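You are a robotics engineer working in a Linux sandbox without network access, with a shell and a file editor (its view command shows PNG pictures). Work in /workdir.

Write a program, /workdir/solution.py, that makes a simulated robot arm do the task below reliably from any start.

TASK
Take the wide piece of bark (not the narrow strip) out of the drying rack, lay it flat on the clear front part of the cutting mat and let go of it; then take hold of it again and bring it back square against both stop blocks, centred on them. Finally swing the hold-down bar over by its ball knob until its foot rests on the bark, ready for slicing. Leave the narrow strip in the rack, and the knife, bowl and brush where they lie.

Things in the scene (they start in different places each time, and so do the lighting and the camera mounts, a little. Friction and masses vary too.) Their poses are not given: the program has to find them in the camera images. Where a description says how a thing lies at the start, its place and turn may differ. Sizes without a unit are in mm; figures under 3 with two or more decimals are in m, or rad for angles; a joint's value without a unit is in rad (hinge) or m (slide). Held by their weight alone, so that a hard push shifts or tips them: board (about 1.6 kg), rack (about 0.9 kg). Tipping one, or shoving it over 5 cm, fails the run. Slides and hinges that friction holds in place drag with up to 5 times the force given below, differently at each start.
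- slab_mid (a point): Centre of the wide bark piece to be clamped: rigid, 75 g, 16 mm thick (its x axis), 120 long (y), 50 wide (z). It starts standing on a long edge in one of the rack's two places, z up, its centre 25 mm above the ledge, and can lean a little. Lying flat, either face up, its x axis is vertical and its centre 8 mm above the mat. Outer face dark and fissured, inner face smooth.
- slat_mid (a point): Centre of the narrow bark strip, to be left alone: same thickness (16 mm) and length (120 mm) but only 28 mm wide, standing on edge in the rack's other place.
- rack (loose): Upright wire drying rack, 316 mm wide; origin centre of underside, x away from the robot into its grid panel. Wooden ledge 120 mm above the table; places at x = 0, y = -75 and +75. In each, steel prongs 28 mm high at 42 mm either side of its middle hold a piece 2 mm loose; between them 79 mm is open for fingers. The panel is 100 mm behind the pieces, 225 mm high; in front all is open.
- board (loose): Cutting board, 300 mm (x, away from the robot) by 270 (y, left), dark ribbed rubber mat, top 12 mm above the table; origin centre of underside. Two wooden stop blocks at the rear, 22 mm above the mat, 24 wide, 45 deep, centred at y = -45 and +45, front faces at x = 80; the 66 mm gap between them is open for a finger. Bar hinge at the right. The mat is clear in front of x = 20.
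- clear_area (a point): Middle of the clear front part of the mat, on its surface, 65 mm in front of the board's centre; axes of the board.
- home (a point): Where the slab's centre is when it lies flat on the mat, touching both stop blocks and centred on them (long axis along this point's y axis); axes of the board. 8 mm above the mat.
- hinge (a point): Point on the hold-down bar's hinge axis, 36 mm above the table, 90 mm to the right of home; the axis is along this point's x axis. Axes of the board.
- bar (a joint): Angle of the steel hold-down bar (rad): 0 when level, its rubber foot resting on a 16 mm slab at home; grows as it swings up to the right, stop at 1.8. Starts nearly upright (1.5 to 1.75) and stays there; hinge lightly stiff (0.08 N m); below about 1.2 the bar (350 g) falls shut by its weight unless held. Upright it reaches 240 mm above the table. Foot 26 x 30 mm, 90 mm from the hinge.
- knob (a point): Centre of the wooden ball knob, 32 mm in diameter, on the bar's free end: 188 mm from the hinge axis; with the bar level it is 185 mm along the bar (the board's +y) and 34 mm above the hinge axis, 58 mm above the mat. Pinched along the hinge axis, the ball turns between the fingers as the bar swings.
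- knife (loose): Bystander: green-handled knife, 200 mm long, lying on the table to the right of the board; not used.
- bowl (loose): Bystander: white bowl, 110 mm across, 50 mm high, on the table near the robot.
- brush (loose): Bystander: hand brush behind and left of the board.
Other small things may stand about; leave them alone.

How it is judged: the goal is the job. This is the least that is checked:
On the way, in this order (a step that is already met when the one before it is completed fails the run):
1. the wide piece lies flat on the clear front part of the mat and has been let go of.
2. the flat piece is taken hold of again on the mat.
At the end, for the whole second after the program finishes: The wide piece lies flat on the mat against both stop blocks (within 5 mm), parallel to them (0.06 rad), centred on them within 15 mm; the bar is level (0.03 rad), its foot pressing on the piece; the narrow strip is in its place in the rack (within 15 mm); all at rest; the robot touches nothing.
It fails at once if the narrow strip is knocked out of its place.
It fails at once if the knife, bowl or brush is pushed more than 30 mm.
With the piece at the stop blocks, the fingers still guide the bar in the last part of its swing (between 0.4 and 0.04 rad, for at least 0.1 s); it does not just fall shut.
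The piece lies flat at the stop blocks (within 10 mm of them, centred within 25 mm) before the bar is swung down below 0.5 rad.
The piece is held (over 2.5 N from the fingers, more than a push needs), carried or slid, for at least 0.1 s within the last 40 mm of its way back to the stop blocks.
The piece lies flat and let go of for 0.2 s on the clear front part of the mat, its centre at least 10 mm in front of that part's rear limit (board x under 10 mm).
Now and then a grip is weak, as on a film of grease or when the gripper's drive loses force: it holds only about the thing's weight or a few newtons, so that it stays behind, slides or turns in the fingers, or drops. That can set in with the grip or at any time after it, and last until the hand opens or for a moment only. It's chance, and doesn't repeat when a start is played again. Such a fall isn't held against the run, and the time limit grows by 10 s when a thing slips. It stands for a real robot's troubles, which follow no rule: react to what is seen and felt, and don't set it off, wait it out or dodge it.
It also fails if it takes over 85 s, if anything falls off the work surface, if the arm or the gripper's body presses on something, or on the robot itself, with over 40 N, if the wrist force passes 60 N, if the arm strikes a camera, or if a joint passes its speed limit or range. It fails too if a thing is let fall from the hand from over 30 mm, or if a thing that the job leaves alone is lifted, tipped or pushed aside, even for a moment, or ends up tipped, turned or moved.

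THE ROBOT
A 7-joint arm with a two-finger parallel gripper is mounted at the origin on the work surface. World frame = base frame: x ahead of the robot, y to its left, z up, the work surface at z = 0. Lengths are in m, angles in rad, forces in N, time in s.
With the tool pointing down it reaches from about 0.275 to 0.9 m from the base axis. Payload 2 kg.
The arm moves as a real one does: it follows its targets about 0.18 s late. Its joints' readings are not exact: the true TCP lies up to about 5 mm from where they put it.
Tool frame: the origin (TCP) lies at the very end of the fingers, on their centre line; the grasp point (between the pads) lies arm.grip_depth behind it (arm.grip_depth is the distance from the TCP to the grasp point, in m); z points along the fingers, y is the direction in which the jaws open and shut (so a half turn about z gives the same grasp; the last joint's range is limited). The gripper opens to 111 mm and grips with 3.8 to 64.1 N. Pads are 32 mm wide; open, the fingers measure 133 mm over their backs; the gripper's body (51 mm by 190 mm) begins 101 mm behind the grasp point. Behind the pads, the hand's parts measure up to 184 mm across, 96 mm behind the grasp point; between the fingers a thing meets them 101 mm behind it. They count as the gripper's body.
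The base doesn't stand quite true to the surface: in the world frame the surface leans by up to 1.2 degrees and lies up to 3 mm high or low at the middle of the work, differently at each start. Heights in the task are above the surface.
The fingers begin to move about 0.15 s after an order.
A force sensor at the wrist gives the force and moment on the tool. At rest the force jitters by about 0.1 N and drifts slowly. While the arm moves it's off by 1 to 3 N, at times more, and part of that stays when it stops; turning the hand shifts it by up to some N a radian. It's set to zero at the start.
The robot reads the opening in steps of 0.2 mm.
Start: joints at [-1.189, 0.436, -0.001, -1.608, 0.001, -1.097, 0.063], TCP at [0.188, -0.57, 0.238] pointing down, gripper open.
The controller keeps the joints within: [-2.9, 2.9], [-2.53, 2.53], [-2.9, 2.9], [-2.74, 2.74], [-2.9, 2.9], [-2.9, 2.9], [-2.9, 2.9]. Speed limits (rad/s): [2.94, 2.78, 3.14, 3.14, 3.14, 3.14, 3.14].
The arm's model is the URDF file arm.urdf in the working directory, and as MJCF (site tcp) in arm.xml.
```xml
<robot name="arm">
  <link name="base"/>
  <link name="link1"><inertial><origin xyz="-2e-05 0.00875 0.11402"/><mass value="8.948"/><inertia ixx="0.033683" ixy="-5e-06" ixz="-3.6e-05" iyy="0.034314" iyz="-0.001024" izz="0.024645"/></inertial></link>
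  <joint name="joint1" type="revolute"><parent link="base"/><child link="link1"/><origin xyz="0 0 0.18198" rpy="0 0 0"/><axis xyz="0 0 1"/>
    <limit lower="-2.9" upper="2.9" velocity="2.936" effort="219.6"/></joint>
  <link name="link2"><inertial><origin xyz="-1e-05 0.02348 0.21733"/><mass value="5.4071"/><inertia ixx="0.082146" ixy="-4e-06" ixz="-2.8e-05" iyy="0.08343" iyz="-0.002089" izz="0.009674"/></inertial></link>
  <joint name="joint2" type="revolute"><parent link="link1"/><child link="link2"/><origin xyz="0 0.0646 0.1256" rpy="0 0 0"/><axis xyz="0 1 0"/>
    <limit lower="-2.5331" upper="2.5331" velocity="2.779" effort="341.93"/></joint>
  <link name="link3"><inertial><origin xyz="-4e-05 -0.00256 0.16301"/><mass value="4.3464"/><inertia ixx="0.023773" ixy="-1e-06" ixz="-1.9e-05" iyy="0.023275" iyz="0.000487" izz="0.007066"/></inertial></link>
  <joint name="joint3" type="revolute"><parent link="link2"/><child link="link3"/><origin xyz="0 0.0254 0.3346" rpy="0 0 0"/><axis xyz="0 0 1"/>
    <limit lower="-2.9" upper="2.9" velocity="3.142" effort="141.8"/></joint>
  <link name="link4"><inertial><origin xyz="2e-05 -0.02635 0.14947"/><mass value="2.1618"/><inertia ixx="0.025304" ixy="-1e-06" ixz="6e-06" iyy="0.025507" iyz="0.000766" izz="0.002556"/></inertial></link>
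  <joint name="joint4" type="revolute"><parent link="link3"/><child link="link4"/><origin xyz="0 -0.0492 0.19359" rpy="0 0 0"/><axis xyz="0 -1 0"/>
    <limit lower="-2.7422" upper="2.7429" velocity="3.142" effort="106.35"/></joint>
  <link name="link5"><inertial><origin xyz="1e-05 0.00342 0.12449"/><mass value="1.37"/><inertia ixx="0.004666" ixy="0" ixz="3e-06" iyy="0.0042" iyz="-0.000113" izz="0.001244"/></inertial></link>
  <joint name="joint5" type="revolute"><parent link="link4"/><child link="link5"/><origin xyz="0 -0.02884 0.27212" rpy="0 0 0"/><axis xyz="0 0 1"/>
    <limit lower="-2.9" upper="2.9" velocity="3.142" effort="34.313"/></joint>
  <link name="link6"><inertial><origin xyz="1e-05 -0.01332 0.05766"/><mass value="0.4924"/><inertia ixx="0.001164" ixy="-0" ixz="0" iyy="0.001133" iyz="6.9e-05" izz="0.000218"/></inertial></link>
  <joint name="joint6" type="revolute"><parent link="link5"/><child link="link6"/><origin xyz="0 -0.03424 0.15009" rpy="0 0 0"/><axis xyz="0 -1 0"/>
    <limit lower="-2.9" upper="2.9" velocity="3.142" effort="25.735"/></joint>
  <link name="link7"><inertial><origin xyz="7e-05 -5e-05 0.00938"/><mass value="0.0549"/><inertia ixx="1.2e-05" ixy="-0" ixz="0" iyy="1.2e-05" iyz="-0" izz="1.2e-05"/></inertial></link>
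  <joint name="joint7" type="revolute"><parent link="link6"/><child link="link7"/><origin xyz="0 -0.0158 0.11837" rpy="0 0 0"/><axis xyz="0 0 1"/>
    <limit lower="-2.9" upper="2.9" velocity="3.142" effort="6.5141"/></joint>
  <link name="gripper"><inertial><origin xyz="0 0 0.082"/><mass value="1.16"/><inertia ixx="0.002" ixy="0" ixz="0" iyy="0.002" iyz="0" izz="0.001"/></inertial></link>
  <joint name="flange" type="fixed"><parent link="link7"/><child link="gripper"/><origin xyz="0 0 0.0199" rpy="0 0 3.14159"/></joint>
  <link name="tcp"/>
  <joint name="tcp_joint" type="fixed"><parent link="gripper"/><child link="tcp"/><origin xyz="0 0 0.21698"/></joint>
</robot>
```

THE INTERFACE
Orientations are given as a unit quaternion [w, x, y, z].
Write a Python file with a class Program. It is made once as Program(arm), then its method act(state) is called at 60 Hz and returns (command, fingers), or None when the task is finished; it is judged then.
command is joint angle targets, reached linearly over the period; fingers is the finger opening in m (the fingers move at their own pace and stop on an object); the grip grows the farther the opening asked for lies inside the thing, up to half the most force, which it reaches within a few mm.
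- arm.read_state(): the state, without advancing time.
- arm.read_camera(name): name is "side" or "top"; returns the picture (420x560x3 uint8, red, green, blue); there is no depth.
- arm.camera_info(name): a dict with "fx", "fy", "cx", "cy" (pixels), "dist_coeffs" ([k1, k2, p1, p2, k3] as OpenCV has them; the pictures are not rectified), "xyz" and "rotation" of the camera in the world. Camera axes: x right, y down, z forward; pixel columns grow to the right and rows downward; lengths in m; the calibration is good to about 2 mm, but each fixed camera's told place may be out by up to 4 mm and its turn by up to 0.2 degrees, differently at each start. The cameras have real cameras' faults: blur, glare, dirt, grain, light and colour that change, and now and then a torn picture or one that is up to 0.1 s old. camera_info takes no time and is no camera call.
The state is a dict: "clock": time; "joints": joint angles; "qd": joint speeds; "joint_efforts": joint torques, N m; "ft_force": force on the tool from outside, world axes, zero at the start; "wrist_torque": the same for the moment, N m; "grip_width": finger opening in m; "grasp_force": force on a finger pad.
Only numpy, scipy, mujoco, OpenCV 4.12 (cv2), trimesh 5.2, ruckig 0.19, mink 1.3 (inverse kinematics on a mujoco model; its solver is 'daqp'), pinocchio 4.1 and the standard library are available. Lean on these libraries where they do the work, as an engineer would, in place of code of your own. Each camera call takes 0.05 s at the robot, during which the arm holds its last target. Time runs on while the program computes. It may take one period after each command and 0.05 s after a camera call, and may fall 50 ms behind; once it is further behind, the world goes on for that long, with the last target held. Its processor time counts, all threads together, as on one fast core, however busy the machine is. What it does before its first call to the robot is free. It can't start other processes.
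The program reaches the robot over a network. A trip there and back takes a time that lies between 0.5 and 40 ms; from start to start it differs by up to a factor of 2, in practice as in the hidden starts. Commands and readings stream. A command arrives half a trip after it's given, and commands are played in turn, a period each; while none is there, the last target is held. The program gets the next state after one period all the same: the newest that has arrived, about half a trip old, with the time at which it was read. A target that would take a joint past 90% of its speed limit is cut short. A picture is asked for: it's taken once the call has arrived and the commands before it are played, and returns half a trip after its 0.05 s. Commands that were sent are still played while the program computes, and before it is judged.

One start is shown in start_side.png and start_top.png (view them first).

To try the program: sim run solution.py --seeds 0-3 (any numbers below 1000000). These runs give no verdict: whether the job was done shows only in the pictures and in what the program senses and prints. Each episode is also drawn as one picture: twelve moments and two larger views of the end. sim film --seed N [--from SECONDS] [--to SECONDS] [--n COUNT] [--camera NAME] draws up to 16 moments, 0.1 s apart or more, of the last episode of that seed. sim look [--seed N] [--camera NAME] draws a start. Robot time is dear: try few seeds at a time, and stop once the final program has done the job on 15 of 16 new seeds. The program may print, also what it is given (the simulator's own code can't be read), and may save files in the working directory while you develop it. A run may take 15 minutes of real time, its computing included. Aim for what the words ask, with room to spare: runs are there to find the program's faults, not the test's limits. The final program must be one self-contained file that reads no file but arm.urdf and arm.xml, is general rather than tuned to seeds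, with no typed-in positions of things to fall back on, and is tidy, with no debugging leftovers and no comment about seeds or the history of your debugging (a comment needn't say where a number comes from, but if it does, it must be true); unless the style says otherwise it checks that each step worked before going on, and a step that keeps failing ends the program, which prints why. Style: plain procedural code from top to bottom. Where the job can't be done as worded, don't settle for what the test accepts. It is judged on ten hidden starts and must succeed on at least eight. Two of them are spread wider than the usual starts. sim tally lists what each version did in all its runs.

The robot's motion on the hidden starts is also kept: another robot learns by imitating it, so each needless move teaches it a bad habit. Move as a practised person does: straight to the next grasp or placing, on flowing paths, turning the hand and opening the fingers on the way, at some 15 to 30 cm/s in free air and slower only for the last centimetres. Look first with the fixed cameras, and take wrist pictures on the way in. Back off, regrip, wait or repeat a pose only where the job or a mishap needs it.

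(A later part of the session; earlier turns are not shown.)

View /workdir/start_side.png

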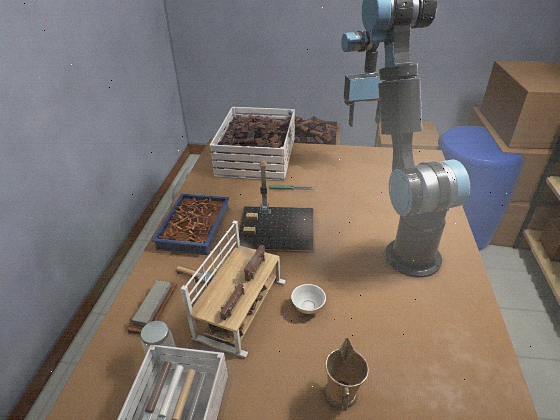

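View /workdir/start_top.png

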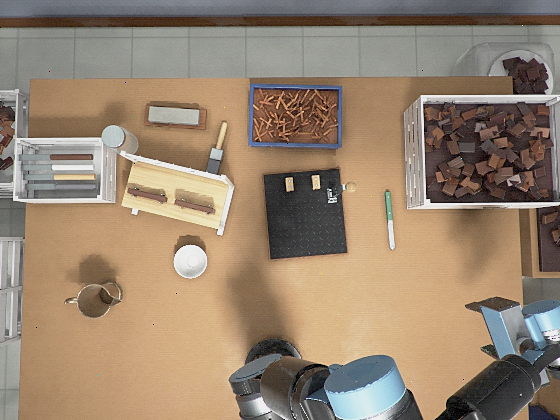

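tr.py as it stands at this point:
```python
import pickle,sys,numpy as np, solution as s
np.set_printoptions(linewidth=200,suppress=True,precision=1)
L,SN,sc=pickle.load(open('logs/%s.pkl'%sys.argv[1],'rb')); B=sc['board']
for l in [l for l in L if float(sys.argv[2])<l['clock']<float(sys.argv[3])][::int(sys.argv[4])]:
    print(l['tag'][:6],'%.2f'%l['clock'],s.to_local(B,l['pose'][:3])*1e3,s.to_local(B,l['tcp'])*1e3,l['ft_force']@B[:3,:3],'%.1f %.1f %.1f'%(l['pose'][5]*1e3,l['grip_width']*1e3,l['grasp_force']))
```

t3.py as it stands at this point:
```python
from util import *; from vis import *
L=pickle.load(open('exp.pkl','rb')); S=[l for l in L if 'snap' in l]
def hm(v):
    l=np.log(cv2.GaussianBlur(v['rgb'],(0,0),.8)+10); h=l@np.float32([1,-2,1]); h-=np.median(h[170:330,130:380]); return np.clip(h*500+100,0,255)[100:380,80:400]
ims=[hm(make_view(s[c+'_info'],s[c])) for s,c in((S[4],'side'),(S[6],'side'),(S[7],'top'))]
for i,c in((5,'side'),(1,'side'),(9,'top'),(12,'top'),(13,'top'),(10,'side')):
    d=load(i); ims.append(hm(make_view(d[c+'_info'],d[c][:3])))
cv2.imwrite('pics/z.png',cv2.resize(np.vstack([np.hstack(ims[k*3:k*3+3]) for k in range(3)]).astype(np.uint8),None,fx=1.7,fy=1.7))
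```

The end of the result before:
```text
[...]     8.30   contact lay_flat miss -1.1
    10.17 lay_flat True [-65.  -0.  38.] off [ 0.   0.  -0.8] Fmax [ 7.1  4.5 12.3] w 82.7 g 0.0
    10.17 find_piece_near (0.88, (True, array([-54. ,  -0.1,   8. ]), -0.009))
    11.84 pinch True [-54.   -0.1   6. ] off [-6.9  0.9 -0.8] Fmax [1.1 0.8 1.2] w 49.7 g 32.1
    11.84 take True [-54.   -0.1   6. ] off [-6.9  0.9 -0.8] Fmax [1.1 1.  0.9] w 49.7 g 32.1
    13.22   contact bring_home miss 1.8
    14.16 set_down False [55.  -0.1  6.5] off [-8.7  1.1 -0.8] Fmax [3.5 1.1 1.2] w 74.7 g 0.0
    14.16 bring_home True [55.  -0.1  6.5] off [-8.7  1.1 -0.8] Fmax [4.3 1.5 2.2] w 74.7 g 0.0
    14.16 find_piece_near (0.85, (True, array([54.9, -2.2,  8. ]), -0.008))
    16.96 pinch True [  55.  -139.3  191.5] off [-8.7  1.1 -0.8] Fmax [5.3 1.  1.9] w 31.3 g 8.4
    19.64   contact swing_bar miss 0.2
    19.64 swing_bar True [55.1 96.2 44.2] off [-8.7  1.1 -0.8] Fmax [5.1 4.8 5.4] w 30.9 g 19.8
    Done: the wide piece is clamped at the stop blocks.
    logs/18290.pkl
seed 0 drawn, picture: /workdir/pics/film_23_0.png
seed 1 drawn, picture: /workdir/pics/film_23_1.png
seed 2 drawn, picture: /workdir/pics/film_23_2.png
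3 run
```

```bash
cd /workdir; python tr.py 18292 13.0 14.0 3; echo; python tr.py 18289 28.9 33.5 6 | cut -c1-120
cat > sn.py <<'E'
import pickle,sys,numpy as np,cv2, solution as s
out=[]
for n in sys.argv[1:]:
  L,SN,sc=pickle.load(open('logs/%s.pkl'%n,'rb'))
  for name,V,r,a,sc in SN:
    for v in V:
      p=r or a[0]; c=s.project(v,p.frame[:3,3]); o=np.maximum(c.astype(int)-[25,30],0)
      ims=[]
      for src in (v.rgb,np.dstack([np.clip(v.bark*150+50,0,255)]*3)):
        im=cv2.resize(src[o[1]:o[1]+60,o[0]:o[0]+50].astype(np.uint8),(250,300),interpolation=cv2.INTER_CUBIC)
        for q in cv2.convexHull(((s.project(v,s.box(p.frame,0,p.size))-o+.5)*5).astype(np.int32))[:,0]: cv2.circle(im,tuple(map(int,q)),2,(0,255,0) if r else (255,0,0),-1)
        ims.append(im)
      cv2.putText(ims[1],n,(2,15),0,.5,(255,255,0)); out.append(np.hstack(ims))
while len(out)%4: out.append(out[0]*0)
cv2.imwrite('pics/z.png',np.vstack([np.hstack(out[k:k+4]) for k in range(0,len(out),4)])[...,::-1])
E
python sn.py 18292 18289 18290
```

View /workdir/pics/z.png

View /workdir/pics/film_23_2.png

```text
pinch 13.01 [-64.6  -2.9   7.3] [-64.6  -3.    7.4] [-2.4 -9.6  0.3] 44.0 58.8 0.0
pinch 13.06 [-64.6  -2.9   7.3] [-64.6  -3.    7.4] [-2.8 -9.7  0.5] 44.0 52.7 0.3
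bring_ 13.11 [-64.6  -2.9   7.3] [-64.7  -2.9   7.4] [-2.7 -9.1  2.5] 44.0 49.7 32.0
bring_ 13.16 [-64.6  -2.9   7.4] [-64.7  -3.    7.4] [-2.7 -9.   2.7] 44.0 49.7 32.0
bring_ 13.21 [-64.6  -2.9   7.8] [-64.7  -3.    7.4] [-2.7 -9.   2.7] 44.0 49.7 32.0
bring_ 13.26 [-63.9  -2.9   8.6] [-64.7  -3.    7.4] [-2.6 -9.   2.6] 44.0 49.7 32.0
bring_ 13.31 [-61.4  -2.8   9.7] [-64.7  -3.    7.4] [-2.3 -9.4  0.8] 44.0 49.9 13.5
bring_ 13.36 [-56.2  -2.6  10.4] [-64.7  -3.    7.4] [-2.4 -9.4  0.7] 44.0 49.9 6.3
set_do 13.41 [-53.9  -2.6  10.6] [-64.7  -2.9   7.5] [-2.7 -9.4 -0.4] 44.0 49.9 5.8
set_do 13.46 [-53.9  -2.6  10.3] [-64.1  -2.9   8.1] [-4.  -9.1  0.1] 44.0 49.9 5.7
set_do 13.51 [-53.9  -2.6   9.8] [-61.4  -3.    9.2] [-3.5 -9.  -0.4] 44.0 49.9 5.7
set_do 13.56 [-53.9  -2.6   9.3] [-57.6  -3.3  10.1] [-2.3 -9.5 -0.5] 44.0 49.7 32.0
set_do 13.61 [-53.9  -2.6   8.8] [-55.   -3.3  10.4] [-1.9 -9.5 -0.6] 44.0 49.7 32.0
set_do 13.66 [-53.9  -2.6   8.3] [-54.   -3.   10.2] [-2.1 -9.7 -0.5] 44.0 49.7 32.0
set_do 13.71 [-53.9  -2.6   7.9] [-54.1  -2.8   9.7] [-2.7 -9.6 -0.6] 44.0 49.7 32.0
set_do 13.76 [-54.2  -2.6   9.6] [-54.2  -2.6   9.3] [-2.9 -8.6 16.1] 44.1 49.7 32.1
set_do 13.81 [-54.2  -2.6   9.6] [-54.2  -2.6   9.3] [-4.7 -6.9 18.3] 47.9 49.7 32.1
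set_do 13.86 [-54.2  -2.6   9.6] [-54.2  -2.7   9.3] [-4.2 -7.5 14.4] 55.2 49.7 32.1
set_do 13.91 [-54.2  -2.6   9.6] [-54.2  -2.6   9.3] [-3.8 -7.6 14.1] 62.7 49.7 32.1
set_do 13.96 [-54.2  -2.6   9.6] [-54.2  -2.6   9.3] [-3.6 -7.7 13.8] 70.2 49.7 32.1

pinch 28.91 [  54.  -115.7  200. ] [  54.1 -114.8  199.9] [-2.9  6.1  0. ] 40.8 52.3 0.0
pinch 29.01 [  54.  -115.7  200. ] [  54.2 -114.9  200. ] [-2.7  6.3  0. ] 35.8 47.3 0.0
pinch 29.11 [  54.  -115.7  200. ] [  54.3 -114.9  200.1] [-2.8  6.2 -0.1] 30.8 42.3 0.0
pinch 29.21 [  57.9 -115.7  200. ] [  55.1 -115.2  200.2] [ 1.2  5.2 -4.3] 36.0 37.4 1.8
pinch 29.31 [  57.9 -115.7  200. ] [  56.  -115.6  200.5] [-0.2  7.  -2.8] 35.1 32.4 1.5
pinch 29.41 [  57.9 -115.7  200. ] [  56.5 -115.9  200.3] [-2.9  6.2  0.2] 30.5 35.0 0.0
pinch 29.51 [  57.9 -115.7  200. ] [  57.2 -116.   199.8] [-2.8  6.1 -0.1] 30.5 35.4 0.0
pinch 29.61 [  57.9 -115.7  200. ] [  56.5 -115.9  199.7] [-6.5  4.7 -1.5] 30.5 31.8 1.9
swing_ 29.71 [  57.9 -115.4  200.1] [  56.3 -115.8  199.7] [-6.4  4.7 -2. ] 30.5 31.1 18.9
swing_ 29.81 [  57.9 -111.   200.5] [  56.5 -115.7  199.7] [-7.   4.9 -1.8] 30.5 30.9 19.9
swing_ 29.91 [ 57.9 -97.8 201.2] [  57.  -115.3  199.7] [-8.5  3.4  3.2] 30.5 30.9 19.9
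swing_ 30.01 [ 57.9 -80.2 201.5] [  57.1 -112.1  200.1] [-7.8  2.4  8.1] 30.5 30.9 19.9
swing_ 30.11 [ 57.9 -62.3 200.2] [  57.2 -101.7  201.1] [-8.7  2.6  9.6] 30.5 30.9 19.9
swing_ 30.21 [ 57.9 -44.6 197.1] [ 57.3 -85.4 201.4] [-8.   4.4  4.5] 30.5 30.9 19.9
swing_ 30.31 [ 57.9 -27.3 192.1] [ 57.4 -67.2 200.2] [-6.6  4.6  2.5] 30.5 30.9 19.9
swing_ 30.41 [ 57.9 -10.6 185.5] [ 57.5 -48.7 197.1] [-6.6  5.8  2.4] 30.5 30.9 19.9
swing_ 30.51 [ 57.9   5.3 177.3] [ 57.5 -30.7 192.3] [-7.9  5.1  2.4] 30.5 30.9 19.9
swing_ 30.61 [ 57.9  20.4 167.5] [ 57.6 -13.4 185.8] [-7.4  5.8  3.1] 30.5 30.9 19.9
swing_ 30.71 [ 57.9  34.5 156.4] [ 57.5   2.9 177.9] [-8.8  5.  -0. ] 30.5 30.9 19.9
swing_ 30.81 [ 57.9  47.4 143.9] [ 57.5  17.9 168.8] [-8.5  1.8 -2. ] 30.5 30.9 19.9
swing_ 30.91 [ 57.9  59.  130.2] [ 57.4  32.1 158.3] [-7.7  4.6 -0.3] 30.5 30.9 19.9
swing_ 31.01 [ 57.9  69.3 115.5] [ 57.3  45.3 146.2] [-8.4  5.6 -0.1] 30.5 30.9 19.9
swing_ 31.11 [57.9 78.1 99.9] [ 57.1  57.6 132.7] [-8.2  6.6  0.1] 30.5 30.9 19.9
swing_ 31.21 [57.9 85.  85. ] [ 56.9  68.5 118.1] [-9.   8.2  0.9] 30.5 30.9 19.9
swing_ 31.31 [57.9 89.1 74.5] [ 56.9  77.6 102.8] [-8.   7.9  0.3] 30.5 30.9 19.9
swing_ 31.41 [57.9 91.4 67.3] [56.9 84.7 88.3] [-8.2  5.9  0.4] 30.5 30.9 19.9
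swing_ 31.51 [57.9 93.1 60.9] [56.7 89.2 76.8] [-8.4  7.2 -0.1] 30.5 30.9 19.9
swing_ 31.61 [57.9 94.2 56.3] [56.7 91.9 68.7] [-7.6  6.8 -0.8] 30.5 30.9 19.9
swing_ 31.71 [57.9 94.9 53.4] [57.  93.6 62.3] [-8.3  7.1 -0.1] 30.5 30.9 19.9
swing_ 31.81 [57.9 95.3 50.9] [57.  94.8 57.4] [-8.2  7.2 -0.2] 30.5 30.9 19.9
swing_ 31.91 [57.9 95.8 48.5] [57.1 95.5 54.1] [-7.6  7.3  0. ] 30.5 30.9 19.9
swing_ 32.01 [57.9 96.2 46. ] [57.2 96.  51.5] [-8.1  7.   0. ] 30.5 30.9 19.9
swing_ 32.11 [57.9 96.6 43.6] [57.3 96.5 49.1] [-7.8  7.3 -0.1] 30.5 30.9 19.9
swing_ 32.21 [57.9 97.  41.1] [57.4 96.9 46.6] [-8.1  7.4  0.2] 30.5 30.9 19.9
 32.31 [57.4 96.9 46.5] [57.4 97.1 45.5] [-13.    8.2  35.9] 31.2 30.9 20.0
 32.41 [57.4 96.9 46.5] [57.4 97.1 45.7] [-12.    4.9  16.8] 37.9 30.9 20.0
 32.51 [57.4 96.9 47.5] [57.4 97.  45.9] [-8.1  3.3  5.2] 51.0 31.3 7.5
 32.61 [57.4 97.  55.9] [58.8 97.1 45.9] [-2.5  5.9 -0.1] 58.9 35.9 0.0
 32.71 [57.3 97.1 72.6] [58.1 97.2 47.3] [-3.1  5.8 -0.7] 60.0 47.1 0.0
 32.81 [57.2 97.2 90.4] [56.6 97.4 55. ] [-2.8  6.4 -0.5] 60.0 56.6 0.0
 32.91 [ 57.2  97.3 103.3] [57.2 97.4 70.4] [-2.8  7.   1.4] 60.0 59.6 0.0
 33.01 [ 57.2  97.3 106.5] [58.6 97.3 88.2] [-4.5  7.3  2. ] 60.0 60.0 0.0
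 33.11 [ 57.2  97.3 106.5] [ 59.4  97.3 101.5] [-3.5  6.   1. ] 60.0 60.0 0.0
 33.21 [ 57.2  97.3 106.5] [ 58.9  97.4 106.3] [-2.9  5.8  0.8] 60.0 60.0 0.0
```

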